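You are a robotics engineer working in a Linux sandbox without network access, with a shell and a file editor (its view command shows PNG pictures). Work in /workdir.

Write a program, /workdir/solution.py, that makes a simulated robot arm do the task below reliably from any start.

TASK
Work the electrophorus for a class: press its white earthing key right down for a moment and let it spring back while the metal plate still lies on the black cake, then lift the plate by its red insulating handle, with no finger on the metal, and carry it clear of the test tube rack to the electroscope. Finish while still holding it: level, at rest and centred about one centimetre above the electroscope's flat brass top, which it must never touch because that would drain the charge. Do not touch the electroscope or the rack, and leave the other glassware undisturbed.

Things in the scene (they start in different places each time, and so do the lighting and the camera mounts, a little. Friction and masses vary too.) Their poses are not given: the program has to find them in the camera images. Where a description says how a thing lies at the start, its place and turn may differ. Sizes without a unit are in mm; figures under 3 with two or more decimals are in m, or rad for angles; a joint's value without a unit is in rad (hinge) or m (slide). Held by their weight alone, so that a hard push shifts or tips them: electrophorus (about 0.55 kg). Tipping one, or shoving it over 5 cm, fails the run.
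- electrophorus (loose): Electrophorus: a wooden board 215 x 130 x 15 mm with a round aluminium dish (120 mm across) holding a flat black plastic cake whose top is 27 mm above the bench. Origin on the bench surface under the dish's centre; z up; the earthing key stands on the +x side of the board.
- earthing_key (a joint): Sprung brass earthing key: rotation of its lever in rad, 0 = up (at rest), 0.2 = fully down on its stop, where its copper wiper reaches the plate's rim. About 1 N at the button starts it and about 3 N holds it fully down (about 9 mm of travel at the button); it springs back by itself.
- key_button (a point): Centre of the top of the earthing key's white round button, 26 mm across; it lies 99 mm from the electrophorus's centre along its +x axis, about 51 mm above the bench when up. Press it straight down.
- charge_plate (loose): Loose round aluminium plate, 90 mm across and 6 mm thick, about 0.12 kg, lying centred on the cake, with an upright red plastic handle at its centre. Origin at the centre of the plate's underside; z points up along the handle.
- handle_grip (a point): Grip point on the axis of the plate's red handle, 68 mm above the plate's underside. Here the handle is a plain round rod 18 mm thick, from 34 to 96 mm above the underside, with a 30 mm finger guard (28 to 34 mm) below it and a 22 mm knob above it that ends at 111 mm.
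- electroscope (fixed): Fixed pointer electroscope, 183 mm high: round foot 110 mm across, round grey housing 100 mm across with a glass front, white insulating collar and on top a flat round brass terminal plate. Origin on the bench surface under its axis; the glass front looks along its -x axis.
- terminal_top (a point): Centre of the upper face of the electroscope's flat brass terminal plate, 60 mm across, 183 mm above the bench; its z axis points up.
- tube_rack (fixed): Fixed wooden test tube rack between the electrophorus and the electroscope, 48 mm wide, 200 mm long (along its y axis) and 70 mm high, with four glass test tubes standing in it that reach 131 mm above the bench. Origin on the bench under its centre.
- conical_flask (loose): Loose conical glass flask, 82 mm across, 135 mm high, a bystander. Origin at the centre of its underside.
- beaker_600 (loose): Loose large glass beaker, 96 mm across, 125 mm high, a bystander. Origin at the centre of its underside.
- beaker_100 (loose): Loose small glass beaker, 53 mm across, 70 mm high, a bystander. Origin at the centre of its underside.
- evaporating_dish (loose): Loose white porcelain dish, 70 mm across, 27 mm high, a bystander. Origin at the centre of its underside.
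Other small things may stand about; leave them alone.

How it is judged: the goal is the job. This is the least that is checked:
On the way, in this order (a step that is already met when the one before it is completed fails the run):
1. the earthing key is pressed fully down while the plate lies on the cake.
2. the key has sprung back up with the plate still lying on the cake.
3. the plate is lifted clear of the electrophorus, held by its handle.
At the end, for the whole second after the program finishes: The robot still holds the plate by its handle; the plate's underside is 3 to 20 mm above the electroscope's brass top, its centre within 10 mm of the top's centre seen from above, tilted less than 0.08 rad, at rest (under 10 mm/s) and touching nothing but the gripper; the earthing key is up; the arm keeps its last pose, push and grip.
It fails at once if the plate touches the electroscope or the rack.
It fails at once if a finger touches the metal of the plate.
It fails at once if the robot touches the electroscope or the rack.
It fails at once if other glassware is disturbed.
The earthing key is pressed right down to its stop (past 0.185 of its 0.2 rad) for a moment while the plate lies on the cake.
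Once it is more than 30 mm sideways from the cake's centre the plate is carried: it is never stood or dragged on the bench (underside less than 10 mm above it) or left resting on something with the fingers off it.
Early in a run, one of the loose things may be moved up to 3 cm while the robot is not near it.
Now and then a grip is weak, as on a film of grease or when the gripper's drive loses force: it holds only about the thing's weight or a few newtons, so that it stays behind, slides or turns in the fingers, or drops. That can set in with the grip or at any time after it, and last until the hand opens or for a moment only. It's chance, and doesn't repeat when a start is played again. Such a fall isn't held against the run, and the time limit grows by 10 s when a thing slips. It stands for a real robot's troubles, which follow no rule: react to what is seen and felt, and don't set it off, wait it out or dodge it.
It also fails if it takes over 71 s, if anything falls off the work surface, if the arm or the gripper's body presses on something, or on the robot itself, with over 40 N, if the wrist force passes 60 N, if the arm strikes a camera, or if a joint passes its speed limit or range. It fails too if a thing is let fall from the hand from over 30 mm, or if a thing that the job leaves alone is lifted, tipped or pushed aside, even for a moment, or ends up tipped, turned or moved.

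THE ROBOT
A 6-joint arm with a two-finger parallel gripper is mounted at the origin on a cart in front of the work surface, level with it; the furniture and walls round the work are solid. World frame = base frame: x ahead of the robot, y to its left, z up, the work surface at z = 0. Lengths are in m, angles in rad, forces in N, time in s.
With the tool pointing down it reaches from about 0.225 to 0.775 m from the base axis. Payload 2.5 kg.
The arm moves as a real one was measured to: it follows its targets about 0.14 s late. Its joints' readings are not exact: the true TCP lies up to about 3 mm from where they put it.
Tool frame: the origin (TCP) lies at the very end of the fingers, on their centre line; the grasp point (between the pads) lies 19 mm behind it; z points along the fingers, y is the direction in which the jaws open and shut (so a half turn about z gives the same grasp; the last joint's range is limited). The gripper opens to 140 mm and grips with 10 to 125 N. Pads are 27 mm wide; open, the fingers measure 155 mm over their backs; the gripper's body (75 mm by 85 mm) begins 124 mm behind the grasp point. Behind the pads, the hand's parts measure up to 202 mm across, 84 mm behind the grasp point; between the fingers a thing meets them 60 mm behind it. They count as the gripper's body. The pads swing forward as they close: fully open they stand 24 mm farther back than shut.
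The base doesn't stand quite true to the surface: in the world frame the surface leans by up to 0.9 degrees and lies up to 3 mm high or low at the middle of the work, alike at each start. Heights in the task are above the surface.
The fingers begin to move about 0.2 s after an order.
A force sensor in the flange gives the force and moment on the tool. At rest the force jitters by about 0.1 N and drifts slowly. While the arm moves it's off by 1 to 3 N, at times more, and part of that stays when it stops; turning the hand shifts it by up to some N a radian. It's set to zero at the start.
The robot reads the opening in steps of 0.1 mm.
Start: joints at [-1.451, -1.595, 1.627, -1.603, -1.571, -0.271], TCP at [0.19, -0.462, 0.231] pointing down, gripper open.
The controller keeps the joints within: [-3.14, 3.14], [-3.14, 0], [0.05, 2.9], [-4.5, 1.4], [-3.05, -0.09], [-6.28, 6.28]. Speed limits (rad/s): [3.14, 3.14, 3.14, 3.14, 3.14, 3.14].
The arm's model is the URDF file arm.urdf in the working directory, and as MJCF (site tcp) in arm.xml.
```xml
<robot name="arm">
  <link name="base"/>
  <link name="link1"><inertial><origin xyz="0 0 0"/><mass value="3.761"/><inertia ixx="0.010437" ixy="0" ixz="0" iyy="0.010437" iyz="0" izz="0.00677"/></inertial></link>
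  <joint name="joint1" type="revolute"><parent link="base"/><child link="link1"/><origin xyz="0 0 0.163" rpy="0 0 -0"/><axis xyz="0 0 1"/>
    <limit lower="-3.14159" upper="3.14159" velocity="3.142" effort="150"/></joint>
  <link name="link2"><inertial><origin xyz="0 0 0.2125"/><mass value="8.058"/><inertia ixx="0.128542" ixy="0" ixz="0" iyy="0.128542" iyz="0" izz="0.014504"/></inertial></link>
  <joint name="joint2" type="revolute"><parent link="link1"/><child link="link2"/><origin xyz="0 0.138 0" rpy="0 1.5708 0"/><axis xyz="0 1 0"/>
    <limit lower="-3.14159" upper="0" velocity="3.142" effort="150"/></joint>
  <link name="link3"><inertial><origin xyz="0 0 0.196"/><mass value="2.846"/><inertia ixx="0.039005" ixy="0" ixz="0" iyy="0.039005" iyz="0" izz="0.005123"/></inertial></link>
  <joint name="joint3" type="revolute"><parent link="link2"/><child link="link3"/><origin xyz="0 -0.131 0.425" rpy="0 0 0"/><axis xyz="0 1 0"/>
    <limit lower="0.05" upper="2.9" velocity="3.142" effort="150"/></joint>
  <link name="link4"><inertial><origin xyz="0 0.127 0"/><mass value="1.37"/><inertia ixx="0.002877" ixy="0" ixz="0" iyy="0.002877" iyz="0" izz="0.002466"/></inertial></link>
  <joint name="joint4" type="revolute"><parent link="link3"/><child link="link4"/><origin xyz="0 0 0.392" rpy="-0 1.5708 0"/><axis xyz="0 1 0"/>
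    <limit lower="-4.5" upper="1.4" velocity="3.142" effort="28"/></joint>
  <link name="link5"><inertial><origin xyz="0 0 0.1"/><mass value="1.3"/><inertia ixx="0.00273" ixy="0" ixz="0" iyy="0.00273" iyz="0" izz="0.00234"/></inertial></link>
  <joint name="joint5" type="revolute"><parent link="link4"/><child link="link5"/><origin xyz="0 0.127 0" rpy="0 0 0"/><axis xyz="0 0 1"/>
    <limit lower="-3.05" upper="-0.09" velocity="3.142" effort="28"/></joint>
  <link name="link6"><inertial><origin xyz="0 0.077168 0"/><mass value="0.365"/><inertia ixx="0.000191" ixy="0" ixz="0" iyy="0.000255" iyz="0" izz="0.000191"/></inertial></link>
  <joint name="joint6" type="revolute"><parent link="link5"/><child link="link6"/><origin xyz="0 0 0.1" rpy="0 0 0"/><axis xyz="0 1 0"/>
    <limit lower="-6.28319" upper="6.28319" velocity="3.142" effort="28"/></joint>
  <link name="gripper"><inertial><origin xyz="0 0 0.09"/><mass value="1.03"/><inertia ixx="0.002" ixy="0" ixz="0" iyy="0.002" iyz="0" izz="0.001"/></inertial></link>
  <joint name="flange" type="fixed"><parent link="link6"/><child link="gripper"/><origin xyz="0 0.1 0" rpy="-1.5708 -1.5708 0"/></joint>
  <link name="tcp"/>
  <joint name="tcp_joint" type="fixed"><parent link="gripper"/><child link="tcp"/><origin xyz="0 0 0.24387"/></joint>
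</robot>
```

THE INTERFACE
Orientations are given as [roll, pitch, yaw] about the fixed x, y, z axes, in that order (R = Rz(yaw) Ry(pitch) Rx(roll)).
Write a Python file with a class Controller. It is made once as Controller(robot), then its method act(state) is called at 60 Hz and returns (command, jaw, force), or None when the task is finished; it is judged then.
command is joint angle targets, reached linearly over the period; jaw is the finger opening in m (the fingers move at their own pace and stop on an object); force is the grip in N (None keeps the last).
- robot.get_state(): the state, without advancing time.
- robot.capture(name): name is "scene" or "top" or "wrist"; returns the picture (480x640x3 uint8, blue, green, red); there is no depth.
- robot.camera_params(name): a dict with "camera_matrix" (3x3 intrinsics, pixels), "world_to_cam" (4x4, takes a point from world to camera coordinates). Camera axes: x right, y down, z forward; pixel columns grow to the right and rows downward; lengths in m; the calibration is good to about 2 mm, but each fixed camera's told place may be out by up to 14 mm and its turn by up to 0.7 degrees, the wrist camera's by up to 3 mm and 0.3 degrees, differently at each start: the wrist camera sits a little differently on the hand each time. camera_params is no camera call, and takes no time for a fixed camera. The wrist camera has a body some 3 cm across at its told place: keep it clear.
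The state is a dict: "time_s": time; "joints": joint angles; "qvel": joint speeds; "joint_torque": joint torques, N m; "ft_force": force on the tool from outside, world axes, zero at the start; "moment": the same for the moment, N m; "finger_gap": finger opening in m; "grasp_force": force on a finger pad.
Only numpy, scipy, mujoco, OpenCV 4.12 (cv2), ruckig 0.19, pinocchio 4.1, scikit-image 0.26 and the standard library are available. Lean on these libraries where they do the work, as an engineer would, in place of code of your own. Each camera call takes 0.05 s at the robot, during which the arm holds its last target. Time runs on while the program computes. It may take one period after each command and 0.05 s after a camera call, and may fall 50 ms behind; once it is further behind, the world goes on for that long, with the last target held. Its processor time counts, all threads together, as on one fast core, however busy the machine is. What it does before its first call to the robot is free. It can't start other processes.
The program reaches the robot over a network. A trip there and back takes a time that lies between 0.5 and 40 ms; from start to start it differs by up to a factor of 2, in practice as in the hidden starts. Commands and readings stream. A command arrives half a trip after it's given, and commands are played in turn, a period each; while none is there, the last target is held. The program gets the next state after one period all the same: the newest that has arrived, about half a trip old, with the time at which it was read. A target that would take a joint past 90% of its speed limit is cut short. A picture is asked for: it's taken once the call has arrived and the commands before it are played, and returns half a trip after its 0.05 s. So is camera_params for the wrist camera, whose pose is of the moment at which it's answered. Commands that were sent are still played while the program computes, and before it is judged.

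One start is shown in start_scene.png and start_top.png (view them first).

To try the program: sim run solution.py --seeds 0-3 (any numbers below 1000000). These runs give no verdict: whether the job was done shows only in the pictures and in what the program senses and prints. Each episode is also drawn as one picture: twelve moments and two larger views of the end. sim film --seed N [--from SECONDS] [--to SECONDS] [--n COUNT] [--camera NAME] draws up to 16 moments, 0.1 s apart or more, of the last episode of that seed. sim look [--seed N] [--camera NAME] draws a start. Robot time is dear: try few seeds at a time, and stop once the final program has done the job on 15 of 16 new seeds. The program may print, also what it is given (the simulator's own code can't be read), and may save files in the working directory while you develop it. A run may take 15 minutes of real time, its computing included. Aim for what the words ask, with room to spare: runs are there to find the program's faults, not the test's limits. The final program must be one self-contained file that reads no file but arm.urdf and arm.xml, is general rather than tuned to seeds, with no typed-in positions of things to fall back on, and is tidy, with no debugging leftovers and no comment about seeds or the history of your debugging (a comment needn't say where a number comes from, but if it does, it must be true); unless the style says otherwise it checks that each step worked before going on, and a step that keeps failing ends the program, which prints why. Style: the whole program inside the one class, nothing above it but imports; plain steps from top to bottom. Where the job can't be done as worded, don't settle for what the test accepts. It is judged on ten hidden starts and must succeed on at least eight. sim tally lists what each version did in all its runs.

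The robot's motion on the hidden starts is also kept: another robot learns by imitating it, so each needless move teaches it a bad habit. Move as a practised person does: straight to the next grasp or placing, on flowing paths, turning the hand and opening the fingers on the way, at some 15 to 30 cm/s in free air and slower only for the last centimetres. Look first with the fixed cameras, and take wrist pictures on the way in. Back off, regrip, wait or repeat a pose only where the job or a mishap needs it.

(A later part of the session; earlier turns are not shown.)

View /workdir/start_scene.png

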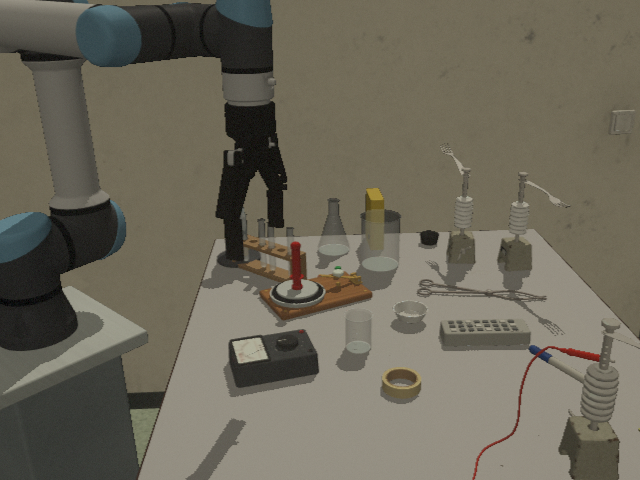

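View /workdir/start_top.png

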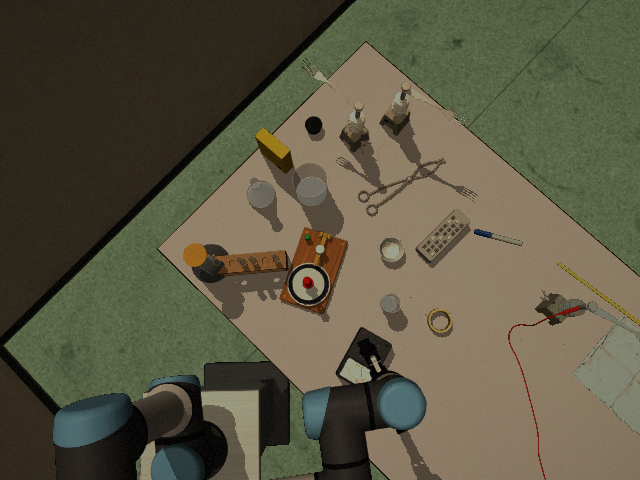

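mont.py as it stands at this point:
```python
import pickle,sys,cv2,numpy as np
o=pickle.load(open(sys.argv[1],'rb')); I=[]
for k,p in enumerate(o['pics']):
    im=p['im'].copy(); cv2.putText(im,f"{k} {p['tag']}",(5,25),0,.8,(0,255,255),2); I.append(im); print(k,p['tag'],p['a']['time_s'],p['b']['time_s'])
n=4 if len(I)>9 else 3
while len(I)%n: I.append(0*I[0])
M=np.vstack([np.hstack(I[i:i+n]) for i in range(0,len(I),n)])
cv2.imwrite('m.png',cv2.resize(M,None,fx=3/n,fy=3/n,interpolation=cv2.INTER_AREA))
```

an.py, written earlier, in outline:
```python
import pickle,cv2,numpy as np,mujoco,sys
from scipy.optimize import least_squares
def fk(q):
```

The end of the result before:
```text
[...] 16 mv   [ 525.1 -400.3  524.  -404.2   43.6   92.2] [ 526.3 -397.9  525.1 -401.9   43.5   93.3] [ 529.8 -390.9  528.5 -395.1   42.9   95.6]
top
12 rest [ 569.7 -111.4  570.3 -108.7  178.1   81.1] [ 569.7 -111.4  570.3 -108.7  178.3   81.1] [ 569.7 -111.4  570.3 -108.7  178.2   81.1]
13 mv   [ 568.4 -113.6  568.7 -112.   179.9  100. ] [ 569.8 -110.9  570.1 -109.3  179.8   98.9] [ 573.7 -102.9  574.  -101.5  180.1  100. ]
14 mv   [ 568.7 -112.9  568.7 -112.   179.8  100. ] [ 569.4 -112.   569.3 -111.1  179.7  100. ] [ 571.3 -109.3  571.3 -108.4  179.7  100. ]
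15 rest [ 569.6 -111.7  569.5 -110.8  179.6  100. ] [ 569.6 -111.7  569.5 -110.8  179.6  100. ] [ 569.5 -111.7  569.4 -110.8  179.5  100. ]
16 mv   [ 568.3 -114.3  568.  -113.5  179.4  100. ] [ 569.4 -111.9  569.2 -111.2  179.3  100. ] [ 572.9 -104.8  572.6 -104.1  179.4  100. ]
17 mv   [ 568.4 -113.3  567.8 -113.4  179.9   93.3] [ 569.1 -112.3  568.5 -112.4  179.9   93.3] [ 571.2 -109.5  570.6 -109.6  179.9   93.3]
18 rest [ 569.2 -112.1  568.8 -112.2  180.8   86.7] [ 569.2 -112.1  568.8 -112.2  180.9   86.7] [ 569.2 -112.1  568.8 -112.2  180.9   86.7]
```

```bash
cd /workdir; cat pb.txt > p2.py; cat >> p2.py <<'E'
    name='d/p2.pkl'
    def job(s):
        b=[.526,-.3993]; h=[.4286,-.384]; y=-.156
        yield from s.go([*b,.17,y]); yield from s.go([*b,.058,y]); yield from s.wait(.4); f0=s.st['ft_force'][2]
        yield from s.go([*b,.030,y],v=.01,stop=lambda:s.st['ft_force'][2]-f0>6)
        s.pic('down'); yield from s.wait(.3)
        yield from s.go([*b,.058,y],v=.03); s.jaw=.055
        yield from s.go([*b,.076,y]); s.pic('up')
        yield from s.go([*h,.075,y],every=25); yield from s.wait(.3); s.pic('at'); s.jaw=0
        yield from s.wait(.8); s.pic('grip'); s.pic('grip','scene',True)
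        yield from s.go([*h,.26,y],every=35); yield from s.wait(.4); s.pic('lift'); s.pic('lift','scene',True)
        yield from s.go([.5692,-.112,.26,y],every=25); yield from s.go([.5692,-.112,.243,y],v=.05); yield from s.wait(.4); s.pic('end'); s.pic('end','scene',True)
E
sim run p2.py --seeds 1; python3 mont.py d/p2.pkl; cat > pl.py <<'E'
import pickle,sys,numpy as np
np.set_printoptions(precision=1,suppress=True,linewidth=170)
o=pickle.load(open(sys.argv[1],'rb'))
for l in o['log'][::int(sys.argv[4])]:
    if float(sys.argv[2])<l['time_s']<float(sys.argv[3]): print('%.2f'%l['time_s'],l['cmd'][:3]*1e3,l['tcp']*1e3,l['ft_force'],'%.1f %.1f'%(l['finger_gap']*1e3,l['grasp_force']))
E
python3 pl.py d/p2.pkl 2.2 16 4
```

View /workdir/m.png

```text
seed 1: ran (14.9 s)
  peaks (forces smoothed over 0.04 s; joint_speed as a share of its limit): {'wrist_N': 13.85, 'joint_speed': 0.19}
seed 1 drawn, picture: /workdir/pics/film_3_1.png
1 run
0 down 4.8917 4.9583
1 up 6.4917 6.5583
2 mv 6.975 7.0417
3 mv 7.4583 7.525
4 at 7.875 7.9417
5 grip 8.7417 8.8
6 grip 8.8 8.8667
7 mv 9.45 9.5167
8 mv 10.1 10.1667
9 lift 10.6167 10.6833
10 lift 10.6833 10.75
11 mv 11.1667 11.2333
12 mv 11.65 11.7167
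13 mv 12.1333 12.1917
14 end 13.4583 13.525
15 end 13.525 13.5917
2.21 [ 526.  -399.3  129. ] [ 526.2 -399.5  158. ] [4.  7.9 0.8] 0.0 0.0
2.27 [ 526.  -399.3  113. ] [ 526.3 -399.6  148.1] [4.3 7.2 2.4] 0.0 0.0
2.34 [ 526.  -399.3   97.2] [ 526.3 -399.7  135.3] [3.  7.7 1.5] 0.0 0.0
2.41 [ 526.  -399.3   82.9] [ 526.3 -399.7  120.7] [3.2 6.  1.4] 0.0 0.0
2.48 [ 526.  -399.3   71.6] [ 526.3 -399.6  105.3] [ 3.   6.5 -0.4] 0.0 0.0
2.54 [ 526.  -399.3   63.9] [ 526.1 -399.4   91. ] [ 2.6  7.3 -0. ] 0.0 0.0
2.61 [ 526.  -399.3   59.6] [ 526.  -399.3   78.8] [2.7 7.1 0.8] 0.0 0.0
2.67 [ 526.  -399.3   58.2] [ 526.  -399.2   69.5] [3.4 6.5 0.4] 0.0 0.0
2.74 [ 526.  -399.3   58. ] [ 525.9 -399.1   63.4] [2.4 6.3 0.5] 0.0 0.0
2.81 [ 526.  -399.3   58. ] [ 525.9 -399.2   60.3] [2.8 6.8 0.4] 0.0 0.0
2.88 [ 526.  -399.3   58. ] [ 525.9 -399.2   58.8] [2.8 7.1 0.1] 0.0 0.0
2.94 [ 526.  -399.3   58. ] [ 525.9 -399.3   58.3] [2.4 6.6 0.4] 0.0 0.0
3.01 [ 526.  -399.3   58. ] [ 526.  -399.3   58.1] [2.5 6.8 0.4] 0.0 0.0
3.08 [ 526.  -399.3   58. ] [ 526.  -399.3   58. ] [2.6 6.7 0.5] 0.0 0.0
3.14 [ 526.  -399.3   58. ] [ 526.  -399.3   58. ] [2.7 6.8 0.5] 0.0 0.0
3.21 [ 526.  -399.3   57.8] [ 526.  -399.3   58. ] [2.9 6.8 0.2] 0.0 0.0
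3.27 [ 526.  -399.3   57.1] [ 526.  -399.3   58. ] [2.8 6.8 0.5] 0.0 0.0
3.34 [ 526.  -399.3   56.4] [ 526.  -399.3   57.8] [2.4 6.9 0.4] 0.0 0.0
3.41 [ 526.  -399.3   55.8] [ 526.  -399.3   57.3] [2.8 6.6 0.8] 0.0 0.0
3.48 [ 526.  -399.3   55.1] [ 526.  -399.3   56.7] [2.9 6.8 0.7] 0.0 0.0
3.54 [ 526.  -399.3   54.4] [ 526.1 -399.3   56.1] [ 2.6  6.9 -0.1] 0.0 0.0
3.61 [ 526.  -399.3   53.8] [ 526.  -399.3   55.5] [ 3.1  7.1 -0. ] 0.0 0.0
3.67 [ 526.  -399.3   53.1] [ 526.  -399.3   54.8] [2.9 6.8 0.1] 0.0 0.0
3.74 [ 526.  -399.3   52.4] [ 526.  -399.3   54.1] [3.3 7.1 0.1] 0.0 0.0
3.81 [ 526.  -399.3   51.8] [ 526.  -399.3   53.4] [ 2.8  7.1 -0.1] 0.0 0.0
3.88 [ 526.  -399.3   51.1] [ 526.  -399.3   52.8] [ 2.7  7.4 -0.2] 0.0 0.0
3.94 [ 526.  -399.3   50.4] [ 526.  -399.3   52.1] [ 2.7  6.9 -0.2] 0.0 0.0
4.01 [ 526.  -399.3   49.8] [ 526.  -399.3   51.5] [ 2.6  7.3 -0. ] 0.0 0.0
4.08 [ 526.  -399.3   49.1] [ 526.  -399.3   50.8] [1.  7.8 2. ] 0.0 0.9
4.14 [ 526.  -399.3   48.4] [ 525.8 -399.4   50.2] [1.2 7.8 2.5] 0.0 1.1
4.21 [ 526.  -399.3   47.8] [ 525.8 -399.4   49.6] [1.  7.2 2.5] -0.0 1.2
4.28 [ 526.  -399.3   47.1] [ 525.8 -399.4   49. ] [0.8 7.4 2.7] -0.0 1.3
4.34 [ 526.  -399.3   46.4] [ 525.8 -399.4   48.3] [0.3 7.3 3.1] -0.0 1.4
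4.41 [ 526.  -399.3   45.8] [ 525.8 -399.4   47.6] [-0.2  7.5  3.5] -0.0 1.5
4.47 [ 526.  -399.3   45.1] [ 525.8 -399.4   47. ] [0.5 6.9 3. ] -0.0 1.4
4.54 [ 526.  -399.3   44.4] [ 525.8 -399.4   46.3] [0.4 7.  3.2] -0.0 1.5
4.61 [ 526.  -399.3   43.8] [ 525.9 -399.4   45.6] [0.5 6.9 3.4] -0.0 1.5
4.67 [ 526.  -399.3   43.1] [ 525.8 -399.4   45. ] [0.3 6.6 3.2] -0.0 1.6
4.74 [ 526.  -399.3   42.4] [ 525.8 -399.5   44.4] [0.7 7.1 3.5] -0.0 1.6
4.81 [ 526.  -399.3   41.8] [ 525.8 -399.4   43.7] [0.4 7.2 3.9] -0.0 1.6
4.88 [ 526.  -399.3   41.1] [ 525.8 -399.5   43. ] [0.6 7.2 5.2] -0.0 2.3
5.01 [ 526.  -399.3   41.1] [ 526.  -399.7   42.3] [-1.5  8.4 12.3] -0.0 5.9
5.08 [ 526.  -399.3   41.1] [ 526.1 -399.8   42.3] [-1.5  8.6 13.2] -0.0 6.3
5.14 [ 526.  -399.3   41.1] [ 526.1 -399.8   42.3] [-1.4  8.5 13.7] -0.0 6.4
5.21 [ 526.  -399.3   41.1] [ 526.1 -399.8   42.3] [-1.4  8.6 13.7] -0.0 6.5
5.28 [ 526.  -399.3   41.1] [ 526.1 -399.8   42.2] [-1.3  8.7 13.9] -0.0 6.5
5.34 [ 526.  -399.3   41.9] [ 526.1 -399.8   42.2] [-1.5  8.7 13.7] -0.0 6.5
5.41 [ 526.  -399.3   43.8] [ 526.1 -399.8   42.3] [-1.   8.1 12.3] -0.0 5.9
5.47 [ 526.  -399.3   45.8] [ 526.1 -399.7   42.7] [1.2 6.8 6.5] -0.0 3.0
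5.54 [ 526.  -399.3   47.8] [ 526.1 -399.6   43.7] [4.4 5.9 1.7] 0.0 0.6
5.61 [ 526.  -399.3   49.8] [ 526.1 -399.5   45.2] [3.4 6.8 0.7] 0.0 0.5
5.67 [ 526.  -399.3   51.8] [ 526.1 -399.4   46.9] [3.5 6.8 0.3] 0.0 0.3
5.74 [ 526.  -399.3   53.8] [ 526.1 -399.3   48.8] [2.9 6.9 0.2] 0.0 0.2
5.81 [ 526.  -399.3   55.8] [ 526.  -399.3   50.8] [ 2.7  6.2 -0.5] 0.0 0.1
5.88 [ 526.  -399.3   57.5] [ 526.  -399.3   52.7] [ 2.6  6.4 -0.5] 0.0 0.0
5.94 [ 526.  -399.3   58. ] [ 526.  -399.3   54.7] [ 2.4  6.9 -0.5] 0.0 0.0
6.01 [ 526.  -399.3   58. ] [ 526.  -399.4   56.4] [ 2.3  6.7 -0. ] 0.0 0.0
6.08 [ 526.  -399.3   58.8] [ 526.  -399.3   57.3] [3.  6.3 0.2] 0.0 0.0
6.14 [ 526.  -399.3   61.7] [ 526.  -399.3   57.9] [ 2.8  6.9 -0.5] 0.0 0.0
6.21 [ 526.  -399.3   66.3] [ 526.  -399.2   58.7] [ 2.5  6.9 -0.6] 0.0 0.0
6.28 [ 526.  -399.3   71. ] [ 525.9 -399.2   60.9] [ 2.5  6.8 -0.7] 14.0 0.0
6.34 [ 526.  -399.3   74.6] [ 526.  -399.3   64.5] [ 1.9  6.7 -1.4] 30.6 0.0
6.41 [ 526.  -399.3   75.9] [ 526.  -399.3   68.7] [3.  7.3 0.6] 47.4 0.0
6.47 [ 526.  -399.3   76. ] [ 526.1 -399.4   72.2] [ 3.7  6.4 -0.7] 54.9 0.0
6.61 [ 525.8 -399.1   75.9] [ 526.1 -399.4   75.4] [ 3.2  6.8 -0.6] 55.0 0.0
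6.67 [ 524.  -397.9   75.9] [ 526.  -399.3   75.8] [ 3.3  6.6 -0.4] 55.0 0.0
6.74 [ 519.4 -396.5   75.8] [ 525.6 -399.1   75.9] [3.6 6.1 0. ] 55.0 0.0
6.81 [ 511.2 -395.2   75.7] [ 524.1 -398.2   75.8] [ 4.1  7.  -0.9] 55.0 0.0
6.88 [ 499.6 -393.8   75.6] [ 520.4 -397.    75.7] [5.  6.6 0. ] 55.0 0.0
6.94 [ 485.7 -392.4   75.5] [ 513.7 -395.8   75.7] [3.9 7.3 0.5] 55.0 0.0
7.08 [ 470.9 -391.1   75.5] [ 493.  -393.4   75.6] [1.5 7.  1.2] 55.0 0.0
7.14 [ 456.8 -389.7   75.4] [ 485.3 -392.6   75.7] [4.1 7.7 0.4] 55.0 0.0
7.21 [ 444.8 -388.3   75.3] [ 475.3 -391.7   75.6] [ 3.2  6.4 -0.9] 55.0 0.0
7.28 [ 436.1 -387.    75.2] [ 463.2 -390.5   75.5] [ 3.7  5.  -0.7] 55.0 0.0
7.34 [ 431.  -385.6   75.2] [ 451.7 -389.2   75.5] [1.5 6.1 0.2] 55.0 0.0
7.41 [ 429.  -384.4   75.1] [ 442.1 -387.8   75.4] [1.9 5.6 0.4] 55.0 0.0
7.54 [ 428.6 -384.    75. ] [ 431.7 -385.3   75.2] [2.  6.7 0.3] 55.0 0.0
7.61 [ 428.6 -384.    75. ] [ 429.9 -384.6   75.2] [ 2.9  6.7 -0.3] 55.0 0.0
7.67 [ 428.6 -384.    75. ] [ 429.1 -384.3   75.1] [ 3.6  6.1 -0. ] 55.0 0.0
7.74 [ 428.6 -384.    75. ] [ 428.8 -384.2   75.1] [3.6 6.3 0.6] 55.0 0.0
7.81 [ 428.6 -384.    75. ] [ 428.7 -384.    75. ] [3.7 6.6 0.3] 55.0 0.0
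7.88 [ 428.6 -384.    75. ] [ 428.7 -384.    75.1] [3.8 6.4 0.2] 55.0 0.0
8.01 [ 428.6 -384.    75. ] [ 428.6 -384.    75. ] [3.7 6.4 0.3] 55.0 0.0
8.07 [ 428.6 -384.    75. ] [ 428.6 -384.    75. ] [3.8 6.4 0.3] 55.0 0.0
8.14 [ 428.6 -384.    75. ] [ 428.6 -384.    75. ] [3.8 6.4 0.3] 55.0 0.0
8.21 [ 428.6 -384.    75. ] [ 428.6 -384.    75. ] [3.6 6.4 0.1] 45.1 0.0
8.28 [ 428.6 -384.    75. ] [ 428.6 -384.    75. ] [3.6 6.3 0.1] 28.5 0.0
8.34 [ 428.6 -384.    75. ] [ 428.6 -383.9   74.9] [4.2 6.1 0.1] 19.7 38.8
8.41 [ 428.6 -384.    75. ] [ 428.6 -384.    75. ] [ 3.7  6.3 -0. ] 19.7 38.8
8.47 [ 428.6 -384.    75. ] [ 428.6 -384.    75. ] [ 3.8  6.2 -0.1] 19.7 38.8
8.54 [ 428.6 -384.    75. ] [ 428.6 -384.    75. ] [ 3.7  6.3 -0.1] 19.7 38.8
8.61 [ 428.6 -384.    75. ] [ 428.6 -384.    75. ] [3.8 6.3 0.1] 19.7 38.8
8.68 [ 428.6 -384.    75. ] [ 428.6 -383.9   75. ] [3.7 6.3 0.1] 19.7 38.8
8.74 [ 428.6 -384.    75. ] [ 428.6 -384.    75. ] [3.8 6.2 0.1] 19.7 38.8
8.93 [ 428.6 -384.    75.5] [ 428.6 -384.    74.9] [ 3.7  6.2 -0. ] 19.7 38.8
9.00 [ 428.6 -384.    77.8] [ 428.6 -384.    75. ] [ 3.8  6.2 -0.7] 19.7 38.8
9.07 [ 428.6 -384.    83.3] [ 428.5 -383.9   75.4] [ 3.7  6.4 -1.7] 19.7 38.8
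9.13 [ 428.6 -384.    92.4] [ 428.4 -383.8   77.3] [ 3.   6.4 -1.9] 19.7 38.8
9.20 [ 428.6 -384.   105. ] [ 428.4 -383.7   81.6] [ 3.7  6.9 -1.9] 19.7 38.8
9.27 [ 428.6 -384.   120.2] [ 428.4 -383.7   89. ] [ 2.8  7.2 -3.6] 19.7 38.8
9.33 [ 428.6 -384.   136.8] [ 428.5 -383.8   99.8] [ 2.7  6.2 -2.4] 19.7 38.8
9.40 [ 428.6 -384.   153.4] [ 428.6 -383.9  113.3] [ 2.2  7.3 -3.7] 19.7 38.8
9.53 [ 428.6 -384.   170.1] [ 428.8 -384.4  144.2] [1.9 7.  0.1] 19.7 38.9
9.60 [ 428.6 -384.   186.8] [ 428.9 -384.4  155.1] [ 2.5  7.6 -1.4] 19.7 38.9
9.67 [ 428.6 -384.   203.4] [ 428.6 -384.   165.6] [ 3.7  6.1 -3.3] 19.7 38.8
9.73 [ 428.6 -384.   219.7] [ 428.6 -384.1  179.5] [ 3.8  6.3 -2. ] 19.7 38.9
9.80 [ 428.6 -384.   234.3] [ 428.7 -384.2  195.1] [3.2 5.5 0.6] 19.7 38.9
9.87 [ 428.6 -384.   245.8] [ 428.8 -384.3  210.9] [ 4.   6.6 -0.8] 19.7 38.9
9.93 [ 428.6 -384.   253.8] [ 428.9 -384.4  225.8] [ 3.5  6.7 -1.7] 19.7 38.9
10.00 [ 428.6 -384.   258.2] [ 428.9 -384.4  238.3] [ 3.9  7.3 -1. ] 19.7 38.9
10.07 [ 428.6 -384.   259.8] [ 428.9 -384.3  247.8] [ 4.   6.7 -0.7] 19.7 38.9
10.20 [ 428.6 -384.   260. ] [ 428.7 -384.1  257.4] [ 3.5  6.8 -0.4] 19.7 38.9
10.27 [ 428.6 -384.   260. ] [ 428.6 -384.1  258.8] [ 3.5  6.2 -1.4] 19.7 38.9
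10.33 [ 428.6 -384.   260. ] [ 428.6 -384.   259.5] [ 3.2  6.4 -1.9] 19.7 38.9
10.40 [ 428.6 -384.   260. ] [ 428.6 -384.   259.7] [ 3.2  6.6 -1.9] 19.7 38.9
10.47 [ 428.6 -384.   260. ] [ 428.6 -384.   259.8] [ 3.2  6.5 -1.8] 19.7 38.9
10.53 [ 428.6 -384.   260. ] [ 428.6 -384.   259.8] [ 3.3  6.5 -2. ] 19.7 38.9
10.60 [ 428.6 -384.   260. ] [ 428.6 -383.9  259.8] [ 3.3  6.5 -1.8] 19.7 38.9
10.80 [ 428.8 -383.8  260. ] [ 428.6 -383.9  259.9] [ 3.1  6.6 -1.8] 19.7 38.9
10.87 [ 430.6 -382.   260. ] [ 428.6 -383.9  259.9] [ 2.9  6.6 -1.9] 19.7 38.9
10.93 [ 435.  -377.4  260. ] [ 428.9 -383.6  259.9] [ 2.8  6.2 -1.6] 19.7 38.9
11.00 [ 441.7 -369.2  260. ] [ 430.4 -382.1  259.8] [ 2.2  5.  -1.4] 19.7 38.9
11.07 [ 449.1 -357.5  260. ] [ 433.8 -378.5  259.8] [ 0.9  5.5 -0.7] 19.7 38.9
11.13 [ 456.5 -342.7  260. ] [ 439.2 -371.8  259.8] [ 2.1  5.4 -1.9] 19.7 38.9
11.27 [ 464.  -326.4  260. ] [ 452.2 -350.5  259.8] [ 4.6  8.2 -1.3] 19.7 38.9
11.33 [ 471.4 -309.7  260. ] [ 456.6 -342.1  259.9] [ 2.1  6.6 -1.1] 19.7 38.9
11.40 [ 478.8 -293.1  260. ] [ 461.8 -331.1  259.8] [ 3.   4.6 -3.2] 19.7 38.9
11.47 [ 486.2 -276.4  260. ] [ 468.3 -317.   259.8] [ 3.9  5.2 -2.7] 19.7 38.9
11.53 [ 493.7 -259.7  260. ] [ 475.4 -301.3  259.9] [ 2.5  4.2 -1.4] 19.7 38.9
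11.60 [ 501.1 -243.1  260. ] [ 482.7 -285.   259.9] [ 0.8  6.3 -1.8] 19.7 38.9
11.73 [ 508.5 -226.4  260. ] [ 497.2 -252.6  259.9] [ 4.4  7.7 -1.4] 19.7 38.9
11.80 [ 516.  -209.7  260. ] [ 501.9 -241.6  260. ] [ 2.8  6.3 -1.2] 19.7 38.9
11.87 [ 523.4 -193.1  260. ] [ 506.8 -230.7  259.9] [ 1.   5.3 -0.3] 19.7 38.9
11.93 [ 530.8 -176.4  260. ] [ 513.1 -216.8  259.8] [3.4 5.  0.1] 19.7 38.9
12.00 [ 538.2 -159.8  260. ] [ 520.  -201.3  259.8] [ 4.4  4.4 -2.3] 19.7 38.9
12.07 [ 545.7 -144.2  260. ] [ 527.3 -185.2  259.9] [ 3.5  7.1 -2.4] 19.7 38.9
12.13 [ 553.1 -131.1  260. ] [ 534.7 -168.7  259.9] [ 3.2  6.9 -2.4] 19.7 38.9
12.26 [ 560.2 -121.5  260. ] [ 546.8 -143.3  259.9] [ 3.1  8.5 -1.2] 19.7 38.9
12.32 [ 565.8 -115.4  260. ] [ 551.5 -134.7  259.9] [ 3.3  5.3 -2.1] 19.7 38.9
12.39 [ 568.5 -112.7  260. ] [ 557.2 -126.5  259.9] [ 3.7  6.1 -1.3] 19.7 38.9
12.46 [ 569.2 -112.   260. ] [ 562.4 -119.8  259.9] [ 3.2  7.6 -0.6] 19.7 38.9
12.53 [ 569.2 -112.   260. ] [ 566.  -115.6  259.9] [ 2.8  7.2 -0.4] 19.7 38.9
12.59 [ 569.2 -112.   259.2] [ 567.8 -113.4  259.8] [ 3.4  7.6 -1.1] 19.7 38.9
12.66 [ 569.2 -112.   256.6] [ 568.6 -112.6  259.7] [ 2.5  6.8 -0.6] 19.7 38.9
12.72 [ 569.2 -112.   253.3] [ 569.  -112.2  259. ] [ 2.3  6.2 -0.3] 19.7 38.9
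12.79 [ 569.2 -112.   250. ] [ 569.1 -112.1  257.1] [ 2.2  6.3 -0.5] 19.7 38.9
12.86 [ 569.2 -112.   246.7] [ 569.1 -112.   254.5] [ 2.9  6.7 -1.1] 19.7 38.9
12.93 [ 569.2 -112.   244. ] [ 569.2 -112.   251.5] [ 3.9  6.7 -0.2] 19.7 38.9
12.99 [ 569.2 -112.   243.1] [ 569.2 -112.   248.3] [ 3.7  5.7 -0.8] 19.7 38.9
13.06 [ 569.2 -112.   243. ] [ 569.1 -111.9  245.6] [ 2.7  6.8 -1.2] 19.7 38.9
13.12 [ 569.2 -112.   243. ] [ 569.1 -111.9  244. ] [ 3.2  7.1 -0.9] 19.7 38.9
13.19 [ 569.2 -112.   243. ] [ 569.1 -112.   243.3] [ 2.7  6.6 -1. ] 19.7 38.9
13.26 [ 569.2 -112.   243. ] [ 569.1 -112.   243. ] [ 2.9  6.8 -1. ] 19.7 38.9
13.32 [ 569.2 -112.   243. ] [ 569.1 -112.   242.9] [ 3.   6.8 -0.9] 19.7 38.9
13.39 [ 569.2 -112.   243. ] [ 569.1 -112.   242.8] [ 2.9  6.7 -0.8] 19.7 38.9
```

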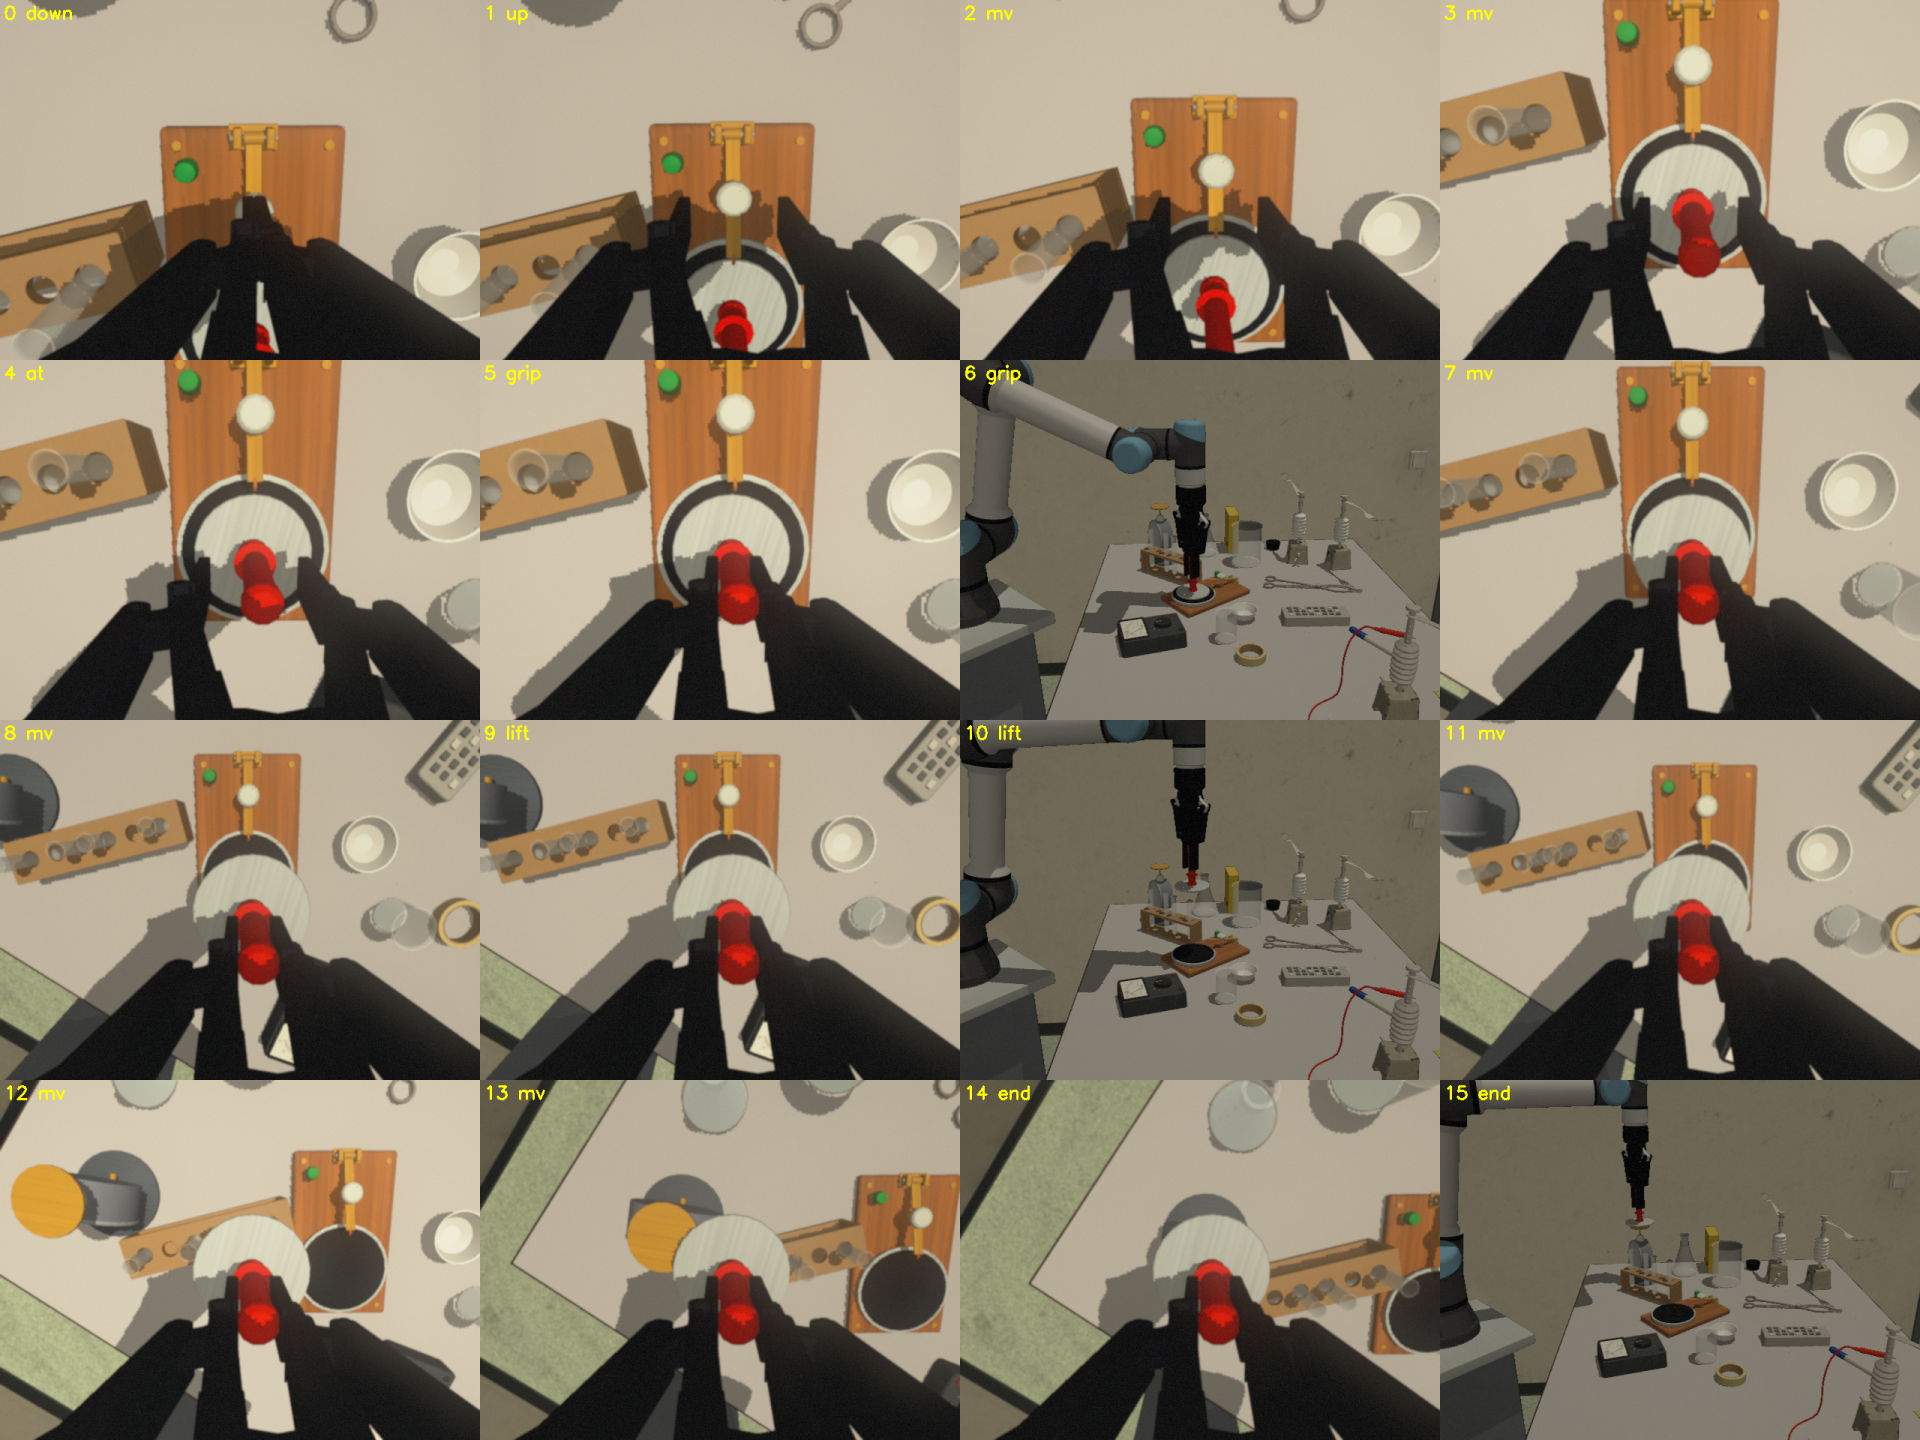

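```bash
cd /workdir; cat > an2.py <<'E'
from an import *
import time
a=np.linspace(-.4,1.45,12)
PROF=np.array([(h,9) for h in np.linspace(36,94,24)]+[(28,15),(31,15),(34,15)]+list(zip(100+11*np.sin(a),11*np.cos(a))))/1e3
from scipy.spatial.transform import Rotation
def handle(im,K,T,g):
    f=cv2.GaussianBlur(im,(3,3),0).astype('f4'); b,gr,r=cv2.split(f)
    mk=((r>2.6*gr)&(r-gr>25)&(gr-b<.12*r)).astype('u1')
    mk=cv2.morphologyEx(mk,cv2.MORPH_OPEN,np.ones((5,5)))
    c=max(cv2.findContours(mk,0,1)[0],key=cv2.contourArea)[::2,0]
    c=c[cv2.dilate(gr,np.ones((7,7)))[c[:,1],c[:,0]]>55]
    rays=np.c_[c,np.ones(len(c))]@(T[:3,:3]@np.linalg.inv(K)).T
    def res(x):
        R=Rotation.from_rotvec([x[3],x[4],0]).as_matrix(); o=(T[:3,3]-x[:3])@R; d=rays@R
        t=(PROF[:,0]-o[2])/d[:,2:]
        return ((np.linalg.norm(o[:2]+t[...,None]*d[:,None,:2],axis=2)-PROF[:,1])/t).min(1)*K[0,0]+OFF
    s=least_squares(res,[*g,0,0],loss='soft_l1',x_scale=[1,1,1,20,20],max_nfev=20)
    s=least_squares(res,s.x,loss='cauchy',f_scale=.7,x_scale=[1,1,1,20,20],max_nfev=20)
    return s,c
V=[]
for OFF in (.5,1.5):
 for fn,ks in(('p1',[1,2,11,12,15]),('p2',[3,4,5,7,8,9,11,12,13,14])):
  o=pickle.load(open(f'd/{fn}.pkl','rb'))
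  for k in ks:
    p=o['pics'][k]; w=1-.05/(p['b']['time_s']-p['a']['time_s']); H=fk(p['a']['joints']*(1-w)+w*p['b']['joints'])
    g=H[:3,3]-[0,0,.048] if fn=='p2' and k>4 else np.array([.4286,-.384,.027])
    t=time.time();s,c=handle(p['im'],o['K'],H@o['X'],g); print(fn,k,(s.x[:3]-g)*1e3,s.x[3:]*1e3,np.mean(abs(s.fun)<1).round(2),len(c),round(time.time()-t,3))
    if OFF>1:
        m0=c.mean(0).astype(int)-80; v=cv2.warpAffine(p['im'],np.float32([[3,0,-3*m0[0]],[0,3,-3*m0[1]]]),(480,480))
        for q,e in zip(c,s.fun): cv2.circle(v,tuple(map(int,(q-m0)*3)),1,(0,255,0) if abs(e)<1 else (255,0,0))
        V.append(v)
V.append(cv2.resize(o['pics'][15]['im'][160:240,330:410],(480,480),interpolation=cv2.INTER_CUBIC))
cv2.imwrite('m.png',np.vstack([np.hstack(V[i:i+4]) for i in range(0,16,4)]))
E
python3 an2.py
```

View /workdir/m.png

```text
p1 1 [  4.2   5.2 -31.5] [-61.5  38.3] 0.86 85 0.021
p1 2 [ -4.    4.3 -30.2] [-10.5 -31.5] 1.0 70 0.012
p1 11 [-23.   -8.5 -62.8] [117.  11.] 0.71 35 0.016
p1 12 [-34.3 -23.  -72.8] [ 17.6 103.2] 0.71 35 0.018
p1 15 [  6.9  11.8 -47.9] [ 664.5 -492.1] 0.78 32 0.016
p2 3 [  0.6  -0.6 -11.7] [  7.3 -61.7] 0.75 132 0.024
p2 4 [ -0.   -0.7 -11.6] [  9.  -52.5] 0.72 127 0.027
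p2 5 [ -0.9   1.1 -17.2] [  3.9 -67.9] 0.58 72 0.016
p2 7 [ -0.6   0.3 -12.7] [ -4.6 -48.5] 0.68 72 0.017
p2 8 [ 0.4 -1.3 -6.1] [-18.5 -28.1] 0.95 39 0.009
p2 9 [ 0.4 -1.1 -4.9] [-15.2 -23.2] 0.95 38 0.009
p2 11 [ 0.2 -0.3 -9.3] [ -9.3 -41.2] 0.77 69 0.023
p2 12 [-15.7  -6.3  -4.5] [-67.9 134.8] 0.72 47 0.014
p2 13 [-0.  -1.3 -5.9] [-18.1 -23.4] 0.95 38 0.01
p2 14 [ -1.    0.6 -17.6] [ -2.2 -69.8] 0.7 69 0.014
p1 1 [  0.9   0.9 -11. ] [-41.4  23.5] 0.87 85 0.016
p1 2 [ -1.7   1.8 -10.8] [ -1.  -21.3] 1.0 70 0.014
p1 11 [-15.7 -18.2 -41.4] [-38.8   3.7] 0.66 35 0.017
p1 12 [-19.8 -35.7 -58.2] [-146.4   -4.7] 0.66 35 0.017
p1 15 [-31.2 -32.2 -61.5] [53.8 18.8] 0.72 32 0.016
p2 3 [ 2.4 -0.6 -4. ] [  7.4 -44.1] 0.8 132 0.02
p2 4 [ 1.7 -0.7 -3.9] [  8.7 -36.8] 0.76 127 0.028
p2 5 [ 1.   1.  -7.6] [  2.9 -45.5] 0.6 72 0.022
p2 7 [ 0.8  0.6 -6.7] [ -0.6 -39.1] 0.71 72 0.015
p2 8 [ 2.  -0.7 -0.3] [-12.4 -21.3] 0.95 39 0.008
p2 9 [ 2.1 -0.6  0.9] [ -9.2 -17.1] 0.95 38 0.009
p2 11 [ 1.6  0.1 -3.5] [ -5.3 -32.1] 0.77 69 0.018
p2 12 [-13.7  -5.9   1.6] [-63.8 139.1] 0.72 47 0.014
p2 13 [ 1.7 -0.7  0.1] [-12.2 -16.8] 0.95 38 0.009
p2 14 [ 1.   0.5 -7.6] [ -2.2 -45.7] 0.71 69 0.017
```

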